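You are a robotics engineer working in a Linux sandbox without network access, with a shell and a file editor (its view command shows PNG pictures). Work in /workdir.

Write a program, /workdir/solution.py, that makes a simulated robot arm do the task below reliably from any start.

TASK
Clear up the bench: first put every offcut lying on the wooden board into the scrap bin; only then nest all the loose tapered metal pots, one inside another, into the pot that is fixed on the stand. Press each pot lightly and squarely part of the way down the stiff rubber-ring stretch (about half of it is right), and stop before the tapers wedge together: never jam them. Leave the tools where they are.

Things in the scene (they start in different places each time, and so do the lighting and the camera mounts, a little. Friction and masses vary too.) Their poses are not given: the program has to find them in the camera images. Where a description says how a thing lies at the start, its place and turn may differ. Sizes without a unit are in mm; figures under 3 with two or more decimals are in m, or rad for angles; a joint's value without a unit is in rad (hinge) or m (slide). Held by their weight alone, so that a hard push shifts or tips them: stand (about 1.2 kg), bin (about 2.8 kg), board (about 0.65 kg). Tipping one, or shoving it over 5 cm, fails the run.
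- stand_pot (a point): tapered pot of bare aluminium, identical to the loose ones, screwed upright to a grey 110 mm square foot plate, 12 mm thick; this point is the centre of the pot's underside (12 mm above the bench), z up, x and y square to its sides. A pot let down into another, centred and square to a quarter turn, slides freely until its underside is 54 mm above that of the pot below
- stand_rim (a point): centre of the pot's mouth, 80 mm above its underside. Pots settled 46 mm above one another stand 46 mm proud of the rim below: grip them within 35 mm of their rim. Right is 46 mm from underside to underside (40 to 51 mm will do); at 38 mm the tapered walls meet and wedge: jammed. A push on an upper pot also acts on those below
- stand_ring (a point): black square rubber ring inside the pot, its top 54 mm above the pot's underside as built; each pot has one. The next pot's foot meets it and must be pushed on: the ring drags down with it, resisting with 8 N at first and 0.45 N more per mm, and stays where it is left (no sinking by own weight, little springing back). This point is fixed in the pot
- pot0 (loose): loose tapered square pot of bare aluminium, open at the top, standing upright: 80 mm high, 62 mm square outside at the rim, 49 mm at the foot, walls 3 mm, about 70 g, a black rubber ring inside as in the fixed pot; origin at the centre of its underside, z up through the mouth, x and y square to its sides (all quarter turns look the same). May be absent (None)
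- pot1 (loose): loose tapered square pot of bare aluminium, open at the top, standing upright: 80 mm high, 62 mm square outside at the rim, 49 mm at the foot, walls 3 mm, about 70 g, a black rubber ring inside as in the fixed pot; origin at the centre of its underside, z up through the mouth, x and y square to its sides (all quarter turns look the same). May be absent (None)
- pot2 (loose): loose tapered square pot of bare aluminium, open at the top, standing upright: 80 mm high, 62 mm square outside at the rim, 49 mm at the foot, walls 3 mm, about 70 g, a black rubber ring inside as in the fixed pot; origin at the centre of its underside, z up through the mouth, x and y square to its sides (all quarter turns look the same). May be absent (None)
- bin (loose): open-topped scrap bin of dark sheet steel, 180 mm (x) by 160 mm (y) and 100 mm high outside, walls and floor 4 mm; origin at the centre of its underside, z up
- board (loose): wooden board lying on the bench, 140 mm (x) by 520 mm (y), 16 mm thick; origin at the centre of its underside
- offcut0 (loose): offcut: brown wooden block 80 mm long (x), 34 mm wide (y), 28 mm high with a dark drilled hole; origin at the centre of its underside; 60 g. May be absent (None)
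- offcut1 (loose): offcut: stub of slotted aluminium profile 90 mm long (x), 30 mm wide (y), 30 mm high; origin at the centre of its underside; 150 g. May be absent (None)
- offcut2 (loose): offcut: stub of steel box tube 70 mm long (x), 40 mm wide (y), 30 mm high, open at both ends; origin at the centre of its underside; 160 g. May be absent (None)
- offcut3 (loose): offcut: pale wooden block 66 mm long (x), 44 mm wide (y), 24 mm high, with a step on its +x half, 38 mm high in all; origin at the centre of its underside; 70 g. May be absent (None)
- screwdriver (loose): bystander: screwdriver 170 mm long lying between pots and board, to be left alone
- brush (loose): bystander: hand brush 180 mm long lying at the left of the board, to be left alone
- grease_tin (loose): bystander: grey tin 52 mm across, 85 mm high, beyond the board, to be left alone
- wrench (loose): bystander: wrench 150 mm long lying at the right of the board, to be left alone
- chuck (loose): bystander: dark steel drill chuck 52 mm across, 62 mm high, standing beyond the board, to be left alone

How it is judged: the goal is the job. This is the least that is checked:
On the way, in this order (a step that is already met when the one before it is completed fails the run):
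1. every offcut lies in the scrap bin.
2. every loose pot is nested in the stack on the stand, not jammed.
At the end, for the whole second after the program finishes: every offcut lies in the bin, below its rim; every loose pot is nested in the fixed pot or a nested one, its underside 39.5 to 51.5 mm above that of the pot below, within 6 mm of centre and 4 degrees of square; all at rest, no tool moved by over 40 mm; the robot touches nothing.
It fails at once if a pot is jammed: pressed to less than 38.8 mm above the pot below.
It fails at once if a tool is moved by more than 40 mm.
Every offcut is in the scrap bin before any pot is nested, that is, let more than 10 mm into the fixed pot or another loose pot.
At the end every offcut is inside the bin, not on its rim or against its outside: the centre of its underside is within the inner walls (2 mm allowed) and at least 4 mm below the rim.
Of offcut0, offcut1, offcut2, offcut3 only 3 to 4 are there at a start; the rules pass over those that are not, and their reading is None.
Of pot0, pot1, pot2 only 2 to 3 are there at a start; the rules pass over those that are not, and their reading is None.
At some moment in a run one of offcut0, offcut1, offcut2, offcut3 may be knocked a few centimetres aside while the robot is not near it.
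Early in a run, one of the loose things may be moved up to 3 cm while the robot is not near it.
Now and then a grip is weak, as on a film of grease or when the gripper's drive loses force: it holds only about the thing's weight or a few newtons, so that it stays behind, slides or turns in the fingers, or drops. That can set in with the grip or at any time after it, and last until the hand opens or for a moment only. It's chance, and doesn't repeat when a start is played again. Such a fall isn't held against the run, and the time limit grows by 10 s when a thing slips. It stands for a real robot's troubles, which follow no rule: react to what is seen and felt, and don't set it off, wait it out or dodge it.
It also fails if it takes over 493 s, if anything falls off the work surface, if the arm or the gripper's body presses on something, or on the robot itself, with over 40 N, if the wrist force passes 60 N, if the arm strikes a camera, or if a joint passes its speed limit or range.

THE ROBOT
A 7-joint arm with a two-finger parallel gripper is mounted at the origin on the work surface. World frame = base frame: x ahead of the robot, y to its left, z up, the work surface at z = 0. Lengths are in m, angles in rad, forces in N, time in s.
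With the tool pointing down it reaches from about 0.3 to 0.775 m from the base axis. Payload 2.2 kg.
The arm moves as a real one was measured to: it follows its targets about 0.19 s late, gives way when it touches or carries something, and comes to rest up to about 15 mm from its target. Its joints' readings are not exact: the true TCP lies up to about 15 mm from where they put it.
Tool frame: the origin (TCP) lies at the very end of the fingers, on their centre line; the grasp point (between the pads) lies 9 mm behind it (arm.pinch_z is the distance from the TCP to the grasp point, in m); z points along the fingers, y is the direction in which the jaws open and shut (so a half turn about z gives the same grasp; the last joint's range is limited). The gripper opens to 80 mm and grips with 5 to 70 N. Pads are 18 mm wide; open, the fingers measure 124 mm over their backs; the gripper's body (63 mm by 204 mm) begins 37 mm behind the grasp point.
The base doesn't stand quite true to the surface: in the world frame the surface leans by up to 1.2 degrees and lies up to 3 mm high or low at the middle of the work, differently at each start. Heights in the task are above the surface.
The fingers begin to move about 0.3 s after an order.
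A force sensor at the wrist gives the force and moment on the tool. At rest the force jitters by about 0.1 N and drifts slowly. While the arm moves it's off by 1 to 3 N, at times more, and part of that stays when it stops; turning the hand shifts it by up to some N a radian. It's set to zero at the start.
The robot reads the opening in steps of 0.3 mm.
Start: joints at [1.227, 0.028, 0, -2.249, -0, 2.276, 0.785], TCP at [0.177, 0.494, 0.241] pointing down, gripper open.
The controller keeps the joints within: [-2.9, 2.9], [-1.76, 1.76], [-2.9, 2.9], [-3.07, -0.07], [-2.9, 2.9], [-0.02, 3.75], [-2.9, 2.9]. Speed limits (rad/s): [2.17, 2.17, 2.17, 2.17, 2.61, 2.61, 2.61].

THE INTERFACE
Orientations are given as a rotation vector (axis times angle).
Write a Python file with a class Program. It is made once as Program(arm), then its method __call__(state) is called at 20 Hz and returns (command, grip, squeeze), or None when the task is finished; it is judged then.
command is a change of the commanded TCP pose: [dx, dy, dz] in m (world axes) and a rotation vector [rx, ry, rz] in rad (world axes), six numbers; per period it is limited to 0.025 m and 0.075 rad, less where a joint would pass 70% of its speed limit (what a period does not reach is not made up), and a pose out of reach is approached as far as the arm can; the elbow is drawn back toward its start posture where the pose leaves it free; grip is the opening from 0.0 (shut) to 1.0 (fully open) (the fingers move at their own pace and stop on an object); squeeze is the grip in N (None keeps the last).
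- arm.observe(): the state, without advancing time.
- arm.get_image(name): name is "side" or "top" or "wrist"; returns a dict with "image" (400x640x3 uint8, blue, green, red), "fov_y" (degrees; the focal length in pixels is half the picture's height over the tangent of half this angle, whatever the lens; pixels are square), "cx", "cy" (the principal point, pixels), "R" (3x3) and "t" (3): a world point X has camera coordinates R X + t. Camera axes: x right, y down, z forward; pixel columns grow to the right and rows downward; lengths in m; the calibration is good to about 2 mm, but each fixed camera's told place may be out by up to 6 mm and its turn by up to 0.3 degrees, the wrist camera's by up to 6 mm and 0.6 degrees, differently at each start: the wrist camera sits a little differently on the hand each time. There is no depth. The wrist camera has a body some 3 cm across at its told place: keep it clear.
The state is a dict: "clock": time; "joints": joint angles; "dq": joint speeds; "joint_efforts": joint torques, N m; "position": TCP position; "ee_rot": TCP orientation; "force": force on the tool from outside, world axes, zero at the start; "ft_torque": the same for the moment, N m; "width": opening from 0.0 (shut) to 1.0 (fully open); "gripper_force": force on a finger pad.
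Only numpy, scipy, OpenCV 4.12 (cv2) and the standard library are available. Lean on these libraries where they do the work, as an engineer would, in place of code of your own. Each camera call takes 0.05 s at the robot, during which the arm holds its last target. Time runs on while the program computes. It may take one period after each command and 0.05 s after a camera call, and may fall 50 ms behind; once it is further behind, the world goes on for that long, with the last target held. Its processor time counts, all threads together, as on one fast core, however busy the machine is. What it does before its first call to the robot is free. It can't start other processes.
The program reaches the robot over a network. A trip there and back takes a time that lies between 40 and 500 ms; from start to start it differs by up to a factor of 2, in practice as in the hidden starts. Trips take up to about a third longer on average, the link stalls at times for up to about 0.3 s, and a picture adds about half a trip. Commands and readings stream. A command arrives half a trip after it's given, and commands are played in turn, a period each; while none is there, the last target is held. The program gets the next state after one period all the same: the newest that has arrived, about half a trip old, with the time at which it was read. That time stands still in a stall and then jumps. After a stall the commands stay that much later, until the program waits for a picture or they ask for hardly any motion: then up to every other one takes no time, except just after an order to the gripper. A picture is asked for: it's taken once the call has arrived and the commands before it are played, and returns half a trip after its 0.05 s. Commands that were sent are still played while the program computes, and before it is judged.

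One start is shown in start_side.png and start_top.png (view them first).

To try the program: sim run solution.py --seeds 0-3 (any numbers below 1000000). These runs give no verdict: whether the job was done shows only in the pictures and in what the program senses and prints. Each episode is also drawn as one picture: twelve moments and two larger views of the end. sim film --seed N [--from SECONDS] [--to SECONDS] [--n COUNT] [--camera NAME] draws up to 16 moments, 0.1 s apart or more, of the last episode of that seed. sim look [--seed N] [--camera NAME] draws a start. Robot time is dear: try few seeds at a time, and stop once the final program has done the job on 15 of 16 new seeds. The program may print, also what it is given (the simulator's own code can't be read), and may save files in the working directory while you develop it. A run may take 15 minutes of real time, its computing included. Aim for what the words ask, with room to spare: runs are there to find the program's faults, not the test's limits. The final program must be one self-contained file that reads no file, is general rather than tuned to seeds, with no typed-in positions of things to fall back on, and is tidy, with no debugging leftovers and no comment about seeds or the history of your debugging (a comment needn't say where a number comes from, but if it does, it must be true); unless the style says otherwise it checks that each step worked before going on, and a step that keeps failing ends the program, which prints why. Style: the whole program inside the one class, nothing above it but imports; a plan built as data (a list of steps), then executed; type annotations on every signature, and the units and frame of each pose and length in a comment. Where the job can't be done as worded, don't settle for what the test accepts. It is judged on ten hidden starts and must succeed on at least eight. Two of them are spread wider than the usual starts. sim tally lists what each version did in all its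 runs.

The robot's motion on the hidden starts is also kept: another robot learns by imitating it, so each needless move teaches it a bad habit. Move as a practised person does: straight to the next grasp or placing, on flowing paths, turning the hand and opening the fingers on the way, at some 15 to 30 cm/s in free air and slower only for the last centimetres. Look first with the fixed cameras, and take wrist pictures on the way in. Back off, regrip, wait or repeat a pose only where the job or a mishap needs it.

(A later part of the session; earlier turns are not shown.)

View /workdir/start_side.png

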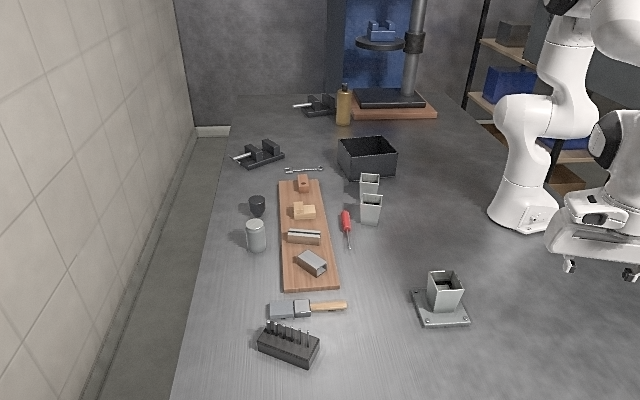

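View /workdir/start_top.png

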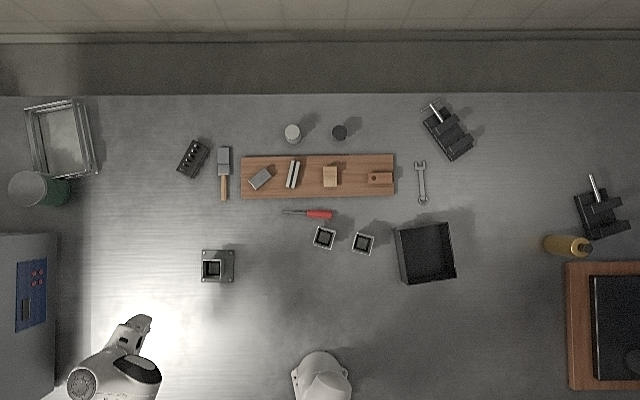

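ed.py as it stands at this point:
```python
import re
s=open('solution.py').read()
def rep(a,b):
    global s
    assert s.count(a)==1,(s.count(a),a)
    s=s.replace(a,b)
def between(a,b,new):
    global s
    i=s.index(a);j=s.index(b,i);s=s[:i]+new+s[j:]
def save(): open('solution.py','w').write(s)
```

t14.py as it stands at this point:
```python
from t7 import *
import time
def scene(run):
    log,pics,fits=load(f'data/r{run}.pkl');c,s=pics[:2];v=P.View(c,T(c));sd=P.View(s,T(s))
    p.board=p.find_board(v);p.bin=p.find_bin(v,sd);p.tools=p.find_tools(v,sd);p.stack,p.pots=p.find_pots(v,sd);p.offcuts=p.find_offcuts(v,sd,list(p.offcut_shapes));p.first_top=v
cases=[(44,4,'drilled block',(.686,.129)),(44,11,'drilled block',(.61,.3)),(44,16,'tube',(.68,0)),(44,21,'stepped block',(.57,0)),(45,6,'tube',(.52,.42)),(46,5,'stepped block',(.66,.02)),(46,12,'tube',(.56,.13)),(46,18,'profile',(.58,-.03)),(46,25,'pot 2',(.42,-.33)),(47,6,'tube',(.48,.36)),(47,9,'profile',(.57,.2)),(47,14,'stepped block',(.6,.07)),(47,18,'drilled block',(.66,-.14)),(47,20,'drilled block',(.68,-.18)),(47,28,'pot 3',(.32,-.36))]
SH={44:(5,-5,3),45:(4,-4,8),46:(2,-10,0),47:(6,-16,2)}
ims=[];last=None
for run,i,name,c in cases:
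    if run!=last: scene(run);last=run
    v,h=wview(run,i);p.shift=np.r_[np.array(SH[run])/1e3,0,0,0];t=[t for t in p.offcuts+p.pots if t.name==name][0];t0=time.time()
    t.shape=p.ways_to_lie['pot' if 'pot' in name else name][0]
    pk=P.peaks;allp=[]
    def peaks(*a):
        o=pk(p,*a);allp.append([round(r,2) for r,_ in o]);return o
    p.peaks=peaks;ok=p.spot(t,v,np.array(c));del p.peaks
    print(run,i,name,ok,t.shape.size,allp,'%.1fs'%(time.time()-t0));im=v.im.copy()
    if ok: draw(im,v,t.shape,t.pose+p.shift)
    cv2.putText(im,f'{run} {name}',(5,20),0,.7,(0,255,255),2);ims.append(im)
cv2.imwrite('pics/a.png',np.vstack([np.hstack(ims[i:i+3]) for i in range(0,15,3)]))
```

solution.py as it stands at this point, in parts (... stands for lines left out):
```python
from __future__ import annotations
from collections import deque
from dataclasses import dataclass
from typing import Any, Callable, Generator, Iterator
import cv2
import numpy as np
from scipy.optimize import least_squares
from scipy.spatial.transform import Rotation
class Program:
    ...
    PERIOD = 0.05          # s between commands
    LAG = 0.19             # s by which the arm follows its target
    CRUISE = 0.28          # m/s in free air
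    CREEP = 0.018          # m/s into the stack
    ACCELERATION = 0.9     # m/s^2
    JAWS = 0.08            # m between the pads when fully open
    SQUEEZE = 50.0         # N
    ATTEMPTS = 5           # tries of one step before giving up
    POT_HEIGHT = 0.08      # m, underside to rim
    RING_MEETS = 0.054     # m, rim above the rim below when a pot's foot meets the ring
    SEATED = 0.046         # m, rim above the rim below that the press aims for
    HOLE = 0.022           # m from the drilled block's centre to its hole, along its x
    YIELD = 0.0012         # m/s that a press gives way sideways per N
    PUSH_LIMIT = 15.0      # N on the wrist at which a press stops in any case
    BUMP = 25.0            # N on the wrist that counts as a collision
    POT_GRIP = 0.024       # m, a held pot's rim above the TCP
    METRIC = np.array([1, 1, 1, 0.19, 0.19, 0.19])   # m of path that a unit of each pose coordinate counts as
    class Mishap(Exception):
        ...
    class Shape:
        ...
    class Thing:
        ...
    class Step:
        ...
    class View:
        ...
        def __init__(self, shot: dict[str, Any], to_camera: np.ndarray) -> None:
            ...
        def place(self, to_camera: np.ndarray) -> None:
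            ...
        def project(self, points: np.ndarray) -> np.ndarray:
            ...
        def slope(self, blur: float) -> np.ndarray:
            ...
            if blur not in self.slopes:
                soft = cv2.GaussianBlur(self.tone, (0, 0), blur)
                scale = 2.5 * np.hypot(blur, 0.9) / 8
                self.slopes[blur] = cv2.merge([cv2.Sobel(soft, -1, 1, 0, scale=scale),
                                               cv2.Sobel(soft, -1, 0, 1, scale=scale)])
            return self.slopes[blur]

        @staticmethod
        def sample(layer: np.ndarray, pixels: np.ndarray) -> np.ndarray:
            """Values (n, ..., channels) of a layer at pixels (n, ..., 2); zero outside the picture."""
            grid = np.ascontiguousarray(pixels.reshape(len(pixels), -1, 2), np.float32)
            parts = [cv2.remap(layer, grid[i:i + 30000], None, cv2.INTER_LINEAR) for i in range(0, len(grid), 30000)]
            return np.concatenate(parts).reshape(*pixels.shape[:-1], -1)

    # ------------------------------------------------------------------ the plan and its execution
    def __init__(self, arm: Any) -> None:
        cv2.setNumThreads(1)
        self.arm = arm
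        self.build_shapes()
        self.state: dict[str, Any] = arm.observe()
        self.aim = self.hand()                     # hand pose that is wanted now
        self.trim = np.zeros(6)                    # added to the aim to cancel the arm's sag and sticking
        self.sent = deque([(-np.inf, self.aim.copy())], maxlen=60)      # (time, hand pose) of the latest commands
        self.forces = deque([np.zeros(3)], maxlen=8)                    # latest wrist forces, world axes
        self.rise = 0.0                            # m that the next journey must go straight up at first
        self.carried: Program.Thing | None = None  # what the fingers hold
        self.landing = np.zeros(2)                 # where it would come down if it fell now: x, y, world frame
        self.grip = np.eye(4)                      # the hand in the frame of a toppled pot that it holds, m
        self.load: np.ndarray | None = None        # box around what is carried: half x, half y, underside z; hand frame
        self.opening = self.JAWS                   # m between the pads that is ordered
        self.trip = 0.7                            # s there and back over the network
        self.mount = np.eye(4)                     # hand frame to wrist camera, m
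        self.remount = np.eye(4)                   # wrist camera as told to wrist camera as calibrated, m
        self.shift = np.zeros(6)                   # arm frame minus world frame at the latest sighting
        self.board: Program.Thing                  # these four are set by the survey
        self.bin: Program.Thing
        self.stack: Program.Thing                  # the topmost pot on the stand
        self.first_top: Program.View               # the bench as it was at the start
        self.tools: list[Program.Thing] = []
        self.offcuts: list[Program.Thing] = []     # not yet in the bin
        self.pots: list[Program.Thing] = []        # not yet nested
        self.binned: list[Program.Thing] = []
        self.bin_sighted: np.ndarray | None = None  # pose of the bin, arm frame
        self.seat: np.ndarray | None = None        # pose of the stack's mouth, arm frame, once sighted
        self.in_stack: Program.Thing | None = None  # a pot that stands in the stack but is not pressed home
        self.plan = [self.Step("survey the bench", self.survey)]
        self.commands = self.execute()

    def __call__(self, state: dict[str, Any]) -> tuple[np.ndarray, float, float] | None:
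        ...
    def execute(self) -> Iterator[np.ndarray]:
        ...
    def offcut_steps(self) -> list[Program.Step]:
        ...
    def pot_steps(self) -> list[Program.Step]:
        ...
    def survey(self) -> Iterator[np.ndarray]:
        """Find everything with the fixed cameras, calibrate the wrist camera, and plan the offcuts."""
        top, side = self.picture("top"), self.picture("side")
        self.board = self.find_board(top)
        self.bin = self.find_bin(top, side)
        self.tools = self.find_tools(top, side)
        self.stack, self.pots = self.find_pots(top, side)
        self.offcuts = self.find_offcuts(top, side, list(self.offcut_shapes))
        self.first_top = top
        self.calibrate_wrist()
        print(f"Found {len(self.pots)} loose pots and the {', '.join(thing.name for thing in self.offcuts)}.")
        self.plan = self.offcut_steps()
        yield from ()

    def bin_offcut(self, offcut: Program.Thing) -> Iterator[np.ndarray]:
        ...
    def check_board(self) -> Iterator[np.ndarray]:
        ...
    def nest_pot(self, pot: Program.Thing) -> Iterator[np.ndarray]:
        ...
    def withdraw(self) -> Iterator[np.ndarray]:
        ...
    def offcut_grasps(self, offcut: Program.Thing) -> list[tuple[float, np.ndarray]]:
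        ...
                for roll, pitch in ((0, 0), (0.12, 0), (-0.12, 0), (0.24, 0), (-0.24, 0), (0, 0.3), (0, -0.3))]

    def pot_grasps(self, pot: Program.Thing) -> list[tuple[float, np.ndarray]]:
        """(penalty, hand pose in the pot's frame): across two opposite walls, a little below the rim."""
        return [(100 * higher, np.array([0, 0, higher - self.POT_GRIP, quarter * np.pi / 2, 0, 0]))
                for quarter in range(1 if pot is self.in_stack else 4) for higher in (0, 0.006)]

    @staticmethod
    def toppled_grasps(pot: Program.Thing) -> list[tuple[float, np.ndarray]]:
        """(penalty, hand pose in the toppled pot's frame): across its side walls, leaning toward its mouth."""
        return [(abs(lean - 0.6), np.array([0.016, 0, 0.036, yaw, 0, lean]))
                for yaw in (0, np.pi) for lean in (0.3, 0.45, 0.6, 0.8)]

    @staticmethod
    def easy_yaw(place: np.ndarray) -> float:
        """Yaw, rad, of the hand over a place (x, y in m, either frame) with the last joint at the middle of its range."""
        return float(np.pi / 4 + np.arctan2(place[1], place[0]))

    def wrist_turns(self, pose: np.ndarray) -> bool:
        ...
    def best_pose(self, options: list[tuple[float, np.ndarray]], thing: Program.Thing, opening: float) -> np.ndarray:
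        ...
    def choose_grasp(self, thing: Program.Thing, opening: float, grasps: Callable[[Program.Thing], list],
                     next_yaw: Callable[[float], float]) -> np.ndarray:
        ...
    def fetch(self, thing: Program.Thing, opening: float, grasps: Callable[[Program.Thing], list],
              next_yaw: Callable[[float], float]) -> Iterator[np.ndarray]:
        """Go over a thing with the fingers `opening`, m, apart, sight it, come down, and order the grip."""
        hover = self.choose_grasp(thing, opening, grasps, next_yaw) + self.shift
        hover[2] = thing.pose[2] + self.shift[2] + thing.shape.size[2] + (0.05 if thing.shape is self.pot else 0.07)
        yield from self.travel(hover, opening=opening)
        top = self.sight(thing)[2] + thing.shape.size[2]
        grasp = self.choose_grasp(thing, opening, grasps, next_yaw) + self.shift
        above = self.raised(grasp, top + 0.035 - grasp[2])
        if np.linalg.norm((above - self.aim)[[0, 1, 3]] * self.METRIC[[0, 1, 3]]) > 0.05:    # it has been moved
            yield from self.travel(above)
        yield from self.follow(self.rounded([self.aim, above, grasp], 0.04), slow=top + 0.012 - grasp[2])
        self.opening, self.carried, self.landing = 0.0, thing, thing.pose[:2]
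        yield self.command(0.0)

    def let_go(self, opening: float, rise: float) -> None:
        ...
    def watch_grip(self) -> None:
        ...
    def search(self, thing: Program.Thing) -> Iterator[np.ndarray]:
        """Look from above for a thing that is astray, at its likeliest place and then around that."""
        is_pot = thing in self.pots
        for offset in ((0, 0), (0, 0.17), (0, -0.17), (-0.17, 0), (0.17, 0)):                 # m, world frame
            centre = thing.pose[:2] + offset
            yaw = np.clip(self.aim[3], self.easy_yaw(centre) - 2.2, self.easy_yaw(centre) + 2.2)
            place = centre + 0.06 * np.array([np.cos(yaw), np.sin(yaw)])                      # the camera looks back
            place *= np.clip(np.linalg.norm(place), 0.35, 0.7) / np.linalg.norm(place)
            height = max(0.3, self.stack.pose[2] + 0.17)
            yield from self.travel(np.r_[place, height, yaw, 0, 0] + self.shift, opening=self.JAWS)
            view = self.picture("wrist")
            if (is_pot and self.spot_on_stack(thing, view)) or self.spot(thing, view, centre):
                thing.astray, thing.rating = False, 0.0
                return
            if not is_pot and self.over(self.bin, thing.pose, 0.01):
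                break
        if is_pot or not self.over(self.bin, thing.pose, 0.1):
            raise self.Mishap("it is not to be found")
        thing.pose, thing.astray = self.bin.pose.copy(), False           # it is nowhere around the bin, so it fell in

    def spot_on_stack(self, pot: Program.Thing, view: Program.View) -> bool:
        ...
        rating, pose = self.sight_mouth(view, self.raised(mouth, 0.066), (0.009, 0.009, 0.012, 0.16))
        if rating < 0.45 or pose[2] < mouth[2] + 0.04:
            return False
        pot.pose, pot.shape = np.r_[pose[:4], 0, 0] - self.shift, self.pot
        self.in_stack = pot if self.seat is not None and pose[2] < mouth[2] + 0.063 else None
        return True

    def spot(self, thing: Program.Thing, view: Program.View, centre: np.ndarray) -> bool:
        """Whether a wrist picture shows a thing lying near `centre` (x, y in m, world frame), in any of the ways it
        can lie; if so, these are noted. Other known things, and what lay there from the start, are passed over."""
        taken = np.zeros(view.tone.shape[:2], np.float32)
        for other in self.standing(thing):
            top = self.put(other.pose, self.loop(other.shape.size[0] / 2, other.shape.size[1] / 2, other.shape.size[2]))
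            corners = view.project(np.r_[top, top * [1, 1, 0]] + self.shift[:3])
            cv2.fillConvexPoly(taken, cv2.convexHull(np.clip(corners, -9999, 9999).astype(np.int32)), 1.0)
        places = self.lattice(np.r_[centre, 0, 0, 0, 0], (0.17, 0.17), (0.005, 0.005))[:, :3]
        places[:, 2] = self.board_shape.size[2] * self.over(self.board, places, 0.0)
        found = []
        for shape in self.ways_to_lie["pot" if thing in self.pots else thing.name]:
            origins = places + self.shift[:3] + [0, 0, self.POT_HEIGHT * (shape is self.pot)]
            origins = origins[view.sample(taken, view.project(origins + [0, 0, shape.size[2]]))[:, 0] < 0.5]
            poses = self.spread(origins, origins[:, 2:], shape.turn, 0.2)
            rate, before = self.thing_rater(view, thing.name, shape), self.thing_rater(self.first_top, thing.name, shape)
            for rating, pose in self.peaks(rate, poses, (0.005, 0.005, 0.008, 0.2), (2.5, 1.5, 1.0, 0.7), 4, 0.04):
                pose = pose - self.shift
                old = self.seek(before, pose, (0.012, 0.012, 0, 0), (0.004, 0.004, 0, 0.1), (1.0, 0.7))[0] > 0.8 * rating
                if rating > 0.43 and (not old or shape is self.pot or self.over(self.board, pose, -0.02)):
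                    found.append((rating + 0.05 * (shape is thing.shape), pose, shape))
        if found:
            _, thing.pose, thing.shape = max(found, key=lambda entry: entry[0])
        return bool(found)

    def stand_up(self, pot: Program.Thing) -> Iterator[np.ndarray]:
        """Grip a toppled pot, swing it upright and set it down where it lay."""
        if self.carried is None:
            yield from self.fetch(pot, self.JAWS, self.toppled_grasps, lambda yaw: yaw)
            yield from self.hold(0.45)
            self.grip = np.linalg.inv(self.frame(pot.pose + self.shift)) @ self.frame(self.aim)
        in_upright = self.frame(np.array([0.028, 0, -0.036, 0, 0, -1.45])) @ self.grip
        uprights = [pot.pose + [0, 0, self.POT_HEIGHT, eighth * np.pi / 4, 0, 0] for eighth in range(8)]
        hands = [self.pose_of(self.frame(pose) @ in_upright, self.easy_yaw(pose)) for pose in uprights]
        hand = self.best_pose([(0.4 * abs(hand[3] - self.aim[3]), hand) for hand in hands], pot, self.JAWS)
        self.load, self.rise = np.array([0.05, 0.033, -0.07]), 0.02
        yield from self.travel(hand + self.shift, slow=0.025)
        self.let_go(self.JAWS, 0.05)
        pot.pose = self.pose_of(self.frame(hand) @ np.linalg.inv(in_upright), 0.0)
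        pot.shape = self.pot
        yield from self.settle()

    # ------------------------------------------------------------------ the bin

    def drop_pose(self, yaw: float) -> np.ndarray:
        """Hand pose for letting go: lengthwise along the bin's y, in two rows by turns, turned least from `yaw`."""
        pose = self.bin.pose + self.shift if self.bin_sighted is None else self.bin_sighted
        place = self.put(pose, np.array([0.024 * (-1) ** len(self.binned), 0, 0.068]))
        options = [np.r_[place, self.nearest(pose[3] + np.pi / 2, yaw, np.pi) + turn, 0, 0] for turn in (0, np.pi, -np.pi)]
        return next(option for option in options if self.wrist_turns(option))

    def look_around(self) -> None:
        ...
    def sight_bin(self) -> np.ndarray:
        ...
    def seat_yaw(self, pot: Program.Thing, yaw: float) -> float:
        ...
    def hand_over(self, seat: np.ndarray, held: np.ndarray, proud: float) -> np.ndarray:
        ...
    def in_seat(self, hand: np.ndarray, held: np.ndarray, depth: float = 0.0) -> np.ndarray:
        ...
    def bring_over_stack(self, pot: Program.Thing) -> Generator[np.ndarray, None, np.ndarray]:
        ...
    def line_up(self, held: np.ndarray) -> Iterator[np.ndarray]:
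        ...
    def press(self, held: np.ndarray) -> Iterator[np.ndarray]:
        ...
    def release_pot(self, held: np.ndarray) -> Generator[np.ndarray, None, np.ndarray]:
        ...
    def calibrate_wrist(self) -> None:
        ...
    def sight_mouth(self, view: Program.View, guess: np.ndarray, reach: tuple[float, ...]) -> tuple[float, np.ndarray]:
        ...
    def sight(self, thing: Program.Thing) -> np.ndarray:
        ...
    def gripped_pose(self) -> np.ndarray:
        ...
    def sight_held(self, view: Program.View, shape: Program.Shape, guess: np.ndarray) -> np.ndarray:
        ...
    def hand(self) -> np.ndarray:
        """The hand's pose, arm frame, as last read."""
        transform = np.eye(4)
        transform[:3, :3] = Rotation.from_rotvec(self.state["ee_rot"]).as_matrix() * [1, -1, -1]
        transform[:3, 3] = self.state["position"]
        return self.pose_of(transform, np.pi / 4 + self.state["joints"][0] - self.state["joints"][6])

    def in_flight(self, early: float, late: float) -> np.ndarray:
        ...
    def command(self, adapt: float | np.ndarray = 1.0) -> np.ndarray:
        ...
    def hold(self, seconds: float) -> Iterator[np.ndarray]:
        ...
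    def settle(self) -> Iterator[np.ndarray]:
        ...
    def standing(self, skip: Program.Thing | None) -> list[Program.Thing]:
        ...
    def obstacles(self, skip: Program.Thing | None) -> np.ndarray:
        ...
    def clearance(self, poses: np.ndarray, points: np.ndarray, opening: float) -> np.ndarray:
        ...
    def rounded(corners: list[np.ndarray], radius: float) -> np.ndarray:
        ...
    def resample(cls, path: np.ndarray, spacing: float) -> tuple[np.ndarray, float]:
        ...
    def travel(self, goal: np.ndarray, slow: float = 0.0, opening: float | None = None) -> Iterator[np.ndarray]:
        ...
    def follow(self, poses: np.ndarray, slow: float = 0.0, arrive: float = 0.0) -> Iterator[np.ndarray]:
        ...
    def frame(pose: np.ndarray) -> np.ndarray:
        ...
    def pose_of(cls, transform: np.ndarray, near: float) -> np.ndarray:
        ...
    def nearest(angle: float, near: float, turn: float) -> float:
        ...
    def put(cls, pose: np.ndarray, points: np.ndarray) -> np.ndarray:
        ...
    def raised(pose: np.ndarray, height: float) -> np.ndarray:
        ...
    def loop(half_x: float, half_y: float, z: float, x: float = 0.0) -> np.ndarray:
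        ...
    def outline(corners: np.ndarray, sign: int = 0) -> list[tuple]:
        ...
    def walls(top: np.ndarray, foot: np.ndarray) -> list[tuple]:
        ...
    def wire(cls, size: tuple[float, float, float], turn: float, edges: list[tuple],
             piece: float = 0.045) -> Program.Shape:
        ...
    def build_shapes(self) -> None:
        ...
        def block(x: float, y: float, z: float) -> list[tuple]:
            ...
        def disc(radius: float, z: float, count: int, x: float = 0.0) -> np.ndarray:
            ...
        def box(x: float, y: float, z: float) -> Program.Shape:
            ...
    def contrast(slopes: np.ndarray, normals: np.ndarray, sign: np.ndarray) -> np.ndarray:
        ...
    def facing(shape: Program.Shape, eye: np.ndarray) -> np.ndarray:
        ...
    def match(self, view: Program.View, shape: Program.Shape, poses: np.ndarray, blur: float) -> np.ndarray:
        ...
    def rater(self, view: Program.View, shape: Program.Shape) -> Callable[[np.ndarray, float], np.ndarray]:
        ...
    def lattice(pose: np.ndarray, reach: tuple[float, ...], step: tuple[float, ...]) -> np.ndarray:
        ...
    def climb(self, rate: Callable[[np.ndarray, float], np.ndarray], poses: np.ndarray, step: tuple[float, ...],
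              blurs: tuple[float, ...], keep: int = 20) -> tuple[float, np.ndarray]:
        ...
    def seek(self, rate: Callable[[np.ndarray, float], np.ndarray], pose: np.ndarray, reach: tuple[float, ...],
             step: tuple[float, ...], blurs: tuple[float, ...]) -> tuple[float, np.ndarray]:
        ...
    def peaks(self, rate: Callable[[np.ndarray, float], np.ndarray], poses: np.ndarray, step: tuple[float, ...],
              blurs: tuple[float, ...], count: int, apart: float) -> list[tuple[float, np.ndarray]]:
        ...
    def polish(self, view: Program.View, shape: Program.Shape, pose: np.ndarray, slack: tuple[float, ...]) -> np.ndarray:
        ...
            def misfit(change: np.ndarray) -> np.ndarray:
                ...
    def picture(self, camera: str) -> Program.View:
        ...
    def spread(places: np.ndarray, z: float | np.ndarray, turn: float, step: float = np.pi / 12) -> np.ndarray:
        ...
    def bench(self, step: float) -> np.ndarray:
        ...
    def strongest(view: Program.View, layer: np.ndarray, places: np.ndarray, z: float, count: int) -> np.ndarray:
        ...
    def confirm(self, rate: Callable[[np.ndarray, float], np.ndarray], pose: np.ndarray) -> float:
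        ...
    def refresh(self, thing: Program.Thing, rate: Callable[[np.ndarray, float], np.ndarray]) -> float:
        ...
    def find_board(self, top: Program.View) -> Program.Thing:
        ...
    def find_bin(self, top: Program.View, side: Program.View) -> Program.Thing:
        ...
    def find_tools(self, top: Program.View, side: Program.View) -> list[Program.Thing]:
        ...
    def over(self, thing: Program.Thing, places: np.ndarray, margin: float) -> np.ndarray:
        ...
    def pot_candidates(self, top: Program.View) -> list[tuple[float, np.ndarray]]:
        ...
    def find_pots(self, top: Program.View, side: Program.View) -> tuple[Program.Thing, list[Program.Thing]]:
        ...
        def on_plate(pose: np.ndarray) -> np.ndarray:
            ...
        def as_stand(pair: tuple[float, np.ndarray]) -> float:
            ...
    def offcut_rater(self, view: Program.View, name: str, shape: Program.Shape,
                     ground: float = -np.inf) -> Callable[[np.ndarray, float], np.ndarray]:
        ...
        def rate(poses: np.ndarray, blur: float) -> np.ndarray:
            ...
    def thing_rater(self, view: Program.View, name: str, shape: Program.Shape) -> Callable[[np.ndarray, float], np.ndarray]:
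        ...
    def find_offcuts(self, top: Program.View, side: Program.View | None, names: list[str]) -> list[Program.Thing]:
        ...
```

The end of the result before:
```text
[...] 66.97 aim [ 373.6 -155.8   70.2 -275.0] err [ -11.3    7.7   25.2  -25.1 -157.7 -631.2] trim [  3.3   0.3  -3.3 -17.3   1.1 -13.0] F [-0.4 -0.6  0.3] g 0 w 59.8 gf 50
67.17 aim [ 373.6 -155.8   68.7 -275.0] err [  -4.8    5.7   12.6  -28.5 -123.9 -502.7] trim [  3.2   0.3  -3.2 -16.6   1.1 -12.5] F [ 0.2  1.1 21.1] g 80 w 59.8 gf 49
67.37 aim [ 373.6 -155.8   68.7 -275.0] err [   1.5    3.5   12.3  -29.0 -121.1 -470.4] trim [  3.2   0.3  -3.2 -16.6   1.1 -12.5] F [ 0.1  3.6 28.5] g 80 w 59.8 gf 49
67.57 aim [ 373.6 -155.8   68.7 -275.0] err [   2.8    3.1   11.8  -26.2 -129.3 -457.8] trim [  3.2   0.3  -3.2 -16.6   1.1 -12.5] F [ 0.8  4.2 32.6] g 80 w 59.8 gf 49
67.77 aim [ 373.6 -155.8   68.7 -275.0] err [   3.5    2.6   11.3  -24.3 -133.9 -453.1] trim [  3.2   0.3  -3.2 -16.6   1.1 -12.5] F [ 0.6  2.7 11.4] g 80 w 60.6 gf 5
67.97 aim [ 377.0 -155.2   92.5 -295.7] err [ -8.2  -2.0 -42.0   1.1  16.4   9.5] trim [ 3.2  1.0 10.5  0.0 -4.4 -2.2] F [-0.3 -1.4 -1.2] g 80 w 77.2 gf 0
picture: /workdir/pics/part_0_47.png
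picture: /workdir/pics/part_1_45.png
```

```bash
cd /workdir && python3 -c "
import cv2
a=cv2.imread('pics/part_0_47.png');print(a.shape);cv2.imwrite('pics/a.png',a)"
```

View /workdir/pics/a.png

```text
(900, 1200, 3)
```

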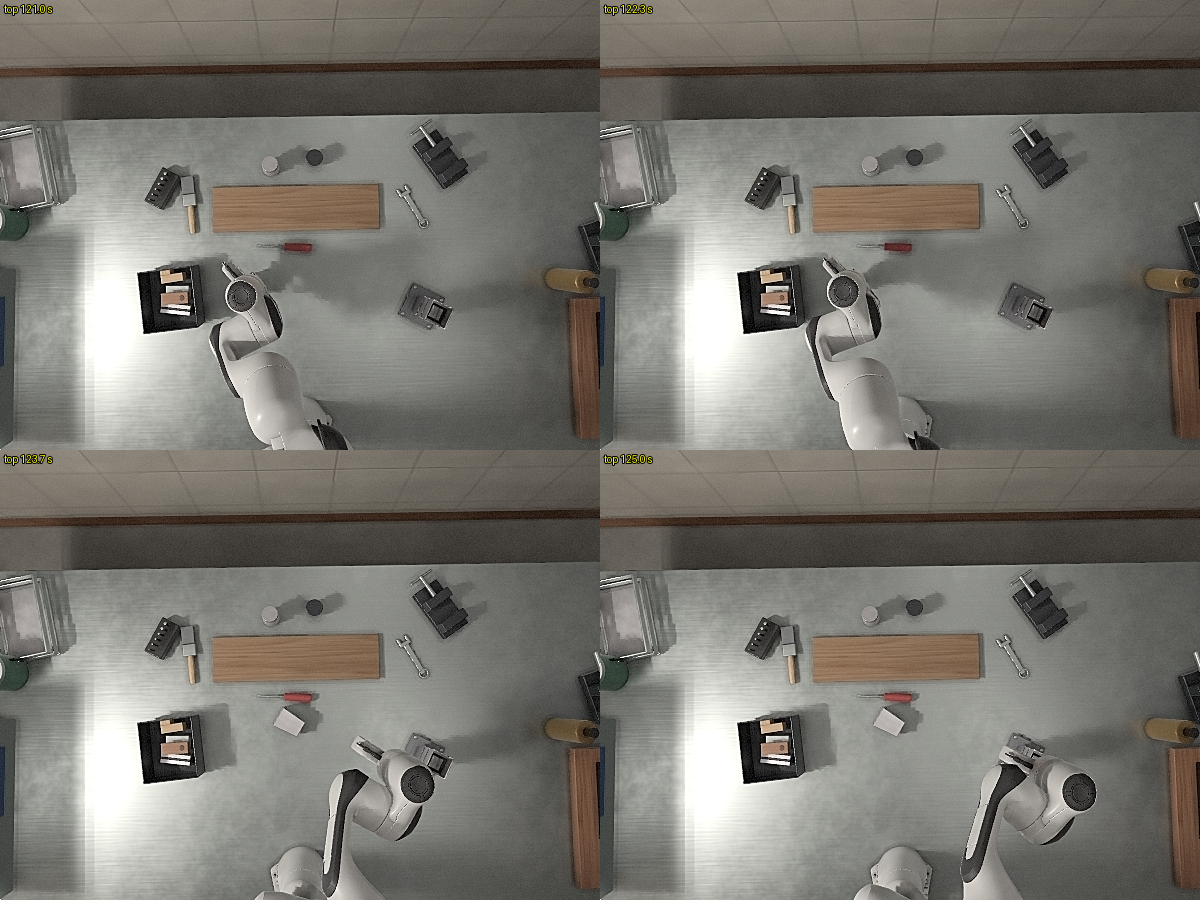

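```bash
cd /workdir && python3 - <<'E'
from ed import *
rep('''        self.first_top = top
''','''        top.unhidden = 1 - self.silhouettes(top, [self.board, *self.pots], 0.015)
        self.first_top = top
''')
rep("# the bench as it was at the start","# what lay around the board and the pots at the start")
between('''        taken = np.zeros(view.tone''','''        places = self.lattice(np.r_[centre''','''        taken = self.silhouettes(view, self.standing(thing), 0.0)
        for side in (0.055, -0.055):                                     # the fingers
            corners = view.project(self.put(self.aim, np.r_[self.loop(0.012, 0.02, 0), self.loop(0.012, 0.02, 0.04)] + [0, side, 0]))
            cv2.fillConvexPoly(taken, cv2.convexHull(corners.astype(np.int32)), 1.0)
''')
between('''        places = self.lattice(np.r_[centre''','''        places[:, 2] = self.board''','''        places = np.pad(self.bench(0.005), ((0, 0), (0, 1)))
        places = places[np.abs(places[:, :2] - centre).max(1) < 0.17]
''')
rep('''                if rating > 0.43 and (not old or shape is self.pot or self.over(self.board, pose, -0.02)):''','''                if rating > 0.41 and not old:''')
rep('''            place = centre + 0.06''','''            centre *= np.clip(np.linalg.norm(centre), 0.4, 0.7) / np.linalg.norm(centre)
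            place = centre + 0.06''')
rep('''            place *= np.clip(np.linalg.norm(place), 0.35, 0.7) / np.linalg.norm(place)
''','')
rep('''    def spot(self''','''    def silhouettes(self, view: Program.View, things: list[Program.Thing], margin: float) -> np.ndarray:
        """Mask of a picture: 1 where it shows one of the things, widened by a margin, m."""
        mask = np.zeros(view.tone.shape[:2], np.float32)
        for thing in things:
            x, y, z = thing.shape.size
            top = self.put(thing.pose, self.loop(x / 2 + margin, y / 2 + margin, z))
            corners = view.project(np.r_[top, top * [1, 1, 0]] + self.shift[:3])
            cv2.fillConvexPoly(mask, cv2.convexHull(np.clip(corners, -9999, 9999).astype(np.int32)), 1.0)
        return mask

    def spot(self''')
between('    def toppled_grasps(','    @staticmethod\n    def easy_yaw','''    def toppled_grasps(pot: Program.Thing) -> list[tuple[float, np.ndarray]]:
        """(penalty, hand pose in the toppled pot's frame): across its side walls, best leaning toward its mouth."""
        return [(3 * (0.45 - lean), np.array([0.014, 0, 0.04, yaw, 0, lean]))
                for yaw in (0, np.pi) for lean in (0, 0.25, 0.45)]

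''')
between('    def stand_up(','    # ------------------------------------------------------------------ the bin','''    def stand_up(self, pot: Program.Thing) -> Iterator[np.ndarray]:
        """Grip a toppled pot, swing it upright, or so nearly that it falls upright, and set it on the cleared board."""
        if self.carried is None:
            yield from self.fetch(pot, self.JAWS, self.toppled_grasps, lambda yaw: yaw)
            self.grip = np.linalg.inv(self.frame(pot.pose + self.shift)) @ self.frame(self.aim)
            yield from self.hold(0.45)
        swing = min(1.47, 1.12 + np.arcsin(self.grip[0, 2]))             # rad; the hand is not to lean more than this
        on_foot = self.frame(np.array([0.0245, 0, 0.005 - self.POT_HEIGHT, 0, 0, -swing]))    # foot's edge, upright pot's frame
        hand_in_upright = on_foot @ self.frame(np.array([0.0393, 0, 0, 0, 0, 0])) @ self.grip
        mouths = self.lattice(np.array([0, 0, self.board_shape.size[2] + self.POT_HEIGHT, 0, 0, 0]),
                              (0, 0.18, 0, np.pi), (0, 0.06, 0, np.pi / 6))
        hands = [self.frame(self.board.pose) @ self.frame(mouth) @ hand_in_upright for mouth in mouths]
        hands = [self.pose_of(hand, self.easy_yaw(hand[:2, 3])) for hand in hands]
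        hand = self.best_pose([(3 * np.linalg.norm((hand - self.aim) * self.METRIC), hand) for hand in hands], pot, self.JAWS)
        self.load, self.rise = np.array([0.06, 0.033, -0.06]), 0.03
        yield from self.travel(hand + self.shift, slow=0.025)
        self.let_go(self.JAWS, 0.06)
        pot.pose, pot.shape = self.pose_of(self.frame(hand) @ np.linalg.inv(hand_in_upright), 0.0), self.pot
        yield from self.settle()

''')
rep('''        yield from self.travel(hover, opening=opening)
''','''        hover[4:] *= thing.shape is not self.toppled_pot                 # leaning, the camera would look past it
        yield from self.travel(hover, slow=0.006, opening=opening)
''')
rep("self.pose_of(transform, np.pi / 4 + self.state[\"joints\"][0] - self.state[\"joints\"][6])","self.pose_of(transform, self.aim[3])")
rep('''        self.aim = self.hand()                     # hand pose that is wanted now
''','''        self.aim = np.r_[0, 0, 0, self.easy_yaw(self.state["position"]) - self.state["joints"][6], 0, 0]
        self.aim = self.hand()                     # hand pose that is wanted now
''')
rep('''"""The hand's pose, arm frame, as last read."""''','''"""The hand's pose, arm frame, as last read; its yaw is counted in the same turn as the aim's."""''')
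save()
E
export OMP_NUM_THREADS=1 OPENBLAS_NUM_THREADS=1; python3 - <<'E'
s=open('t14.py').read()
i=s.index('cases=');j=s.index('ims=[];last')
s=s[:i]+'''cases=[]
for run,t0,name,c in [(44,42,'pot 1',(.48,-.3)),(44,53,'pot 1',(.5,-.3)),(45,48,'pot 1',(.45,-.28)),(46,42,'pot 2',(.47,-.2)),(46,71,'pot 1',(.47,-.14)),(47,55,'pot 3',(.335,-.31)),(47,102,'pot 1',(.43,-.02)),(47,126,'pot 2',(.4,0)),(47,129,'pot 2',(.4,.17)),(47,133,'pot 2',(.4,-.17)),(47,140,'pot 2',(.57,0)),(44,44,'pot 1',(.48,-.13))]:
    try: pics=load(f'data/r{run}.pkl')[1]
    except: continue
    k=[i for i,q in enumerate(pics) if q['name']=='wrist' and abs(q['st']['clock']-t0-.4)<.8]
    if k: cases.append((run,k[0],name,c))
SH={44:(4,-8,3),45:(0,-4,5),46:(2,-7,5),47:(4,-10,2)}
'''+s[j:]
s=s.replace("p.first_top=v","p.first_top=v;p.shift=np.zeros(6);v.unhidden=1-p.silhouettes(v,[p.board,*p.pots],.015)").replace("t0=time.time()","t0=time.time();p.aim=h;p.offcuts=[]").replace("cv2.imwrite('pics/a.png',np.vstack([np.hstack(ims[i:i+3]) for i in range(0,15,3)]))","ims+=[ims[0]*0]*(-len(ims)%3);cv2.imwrite('pics/a.png',np.vstack([np.hstack(ims[i:i+3]) for i in range(0,len(ims),3)]))")
open('t15.py','w').write(s)
E
python3 t15.py
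```

View /workdir/pics/a.png

```text
44 13 pot 1 False (0.062, 0.062, 0.0) [[0.19, 0.19, 0.17, 0.16], [0.3, 0.27, 0.26, 0.25]] 1.4s
44 17 pot 1 True (0.08, 0.062, 0.062) [[0.23, 0.21, 0.19, 0.19], [0.46, 0.34, 0.28, 0.26]] 1.8s
45 15 pot 1 True (0.08, 0.062, 0.062) [[0.23, 0.18, 0.18, 0.15], [0.55, 0.42, 0.32, 0.31]] 1.6s
46 14 pot 2 True (0.08, 0.062, 0.062) [[0.18, 0.17, 0.17, 0.16], [0.63, 0.35, 0.32, 0.29]] 1.8s
46 21 pot 1 True (0.08, 0.062, 0.062) [[0.2, 0.19, 0.15, 0.13], [0.51, 0.26, 0.23, 0.21]] 1.8s
47 19 pot 3 False (0.062, 0.062, 0.0) [[0.03, 0.0, 0.0, 0.0], [0.18, 0.11, 0.11, 0.05]] 2.2s
44 14 pot 1 False (0.062, 0.062, 0.0) [[0.24, 0.21, 0.19, 0.18], [0.36, 0.3, 0.28, 0.27]] 1.5s
```

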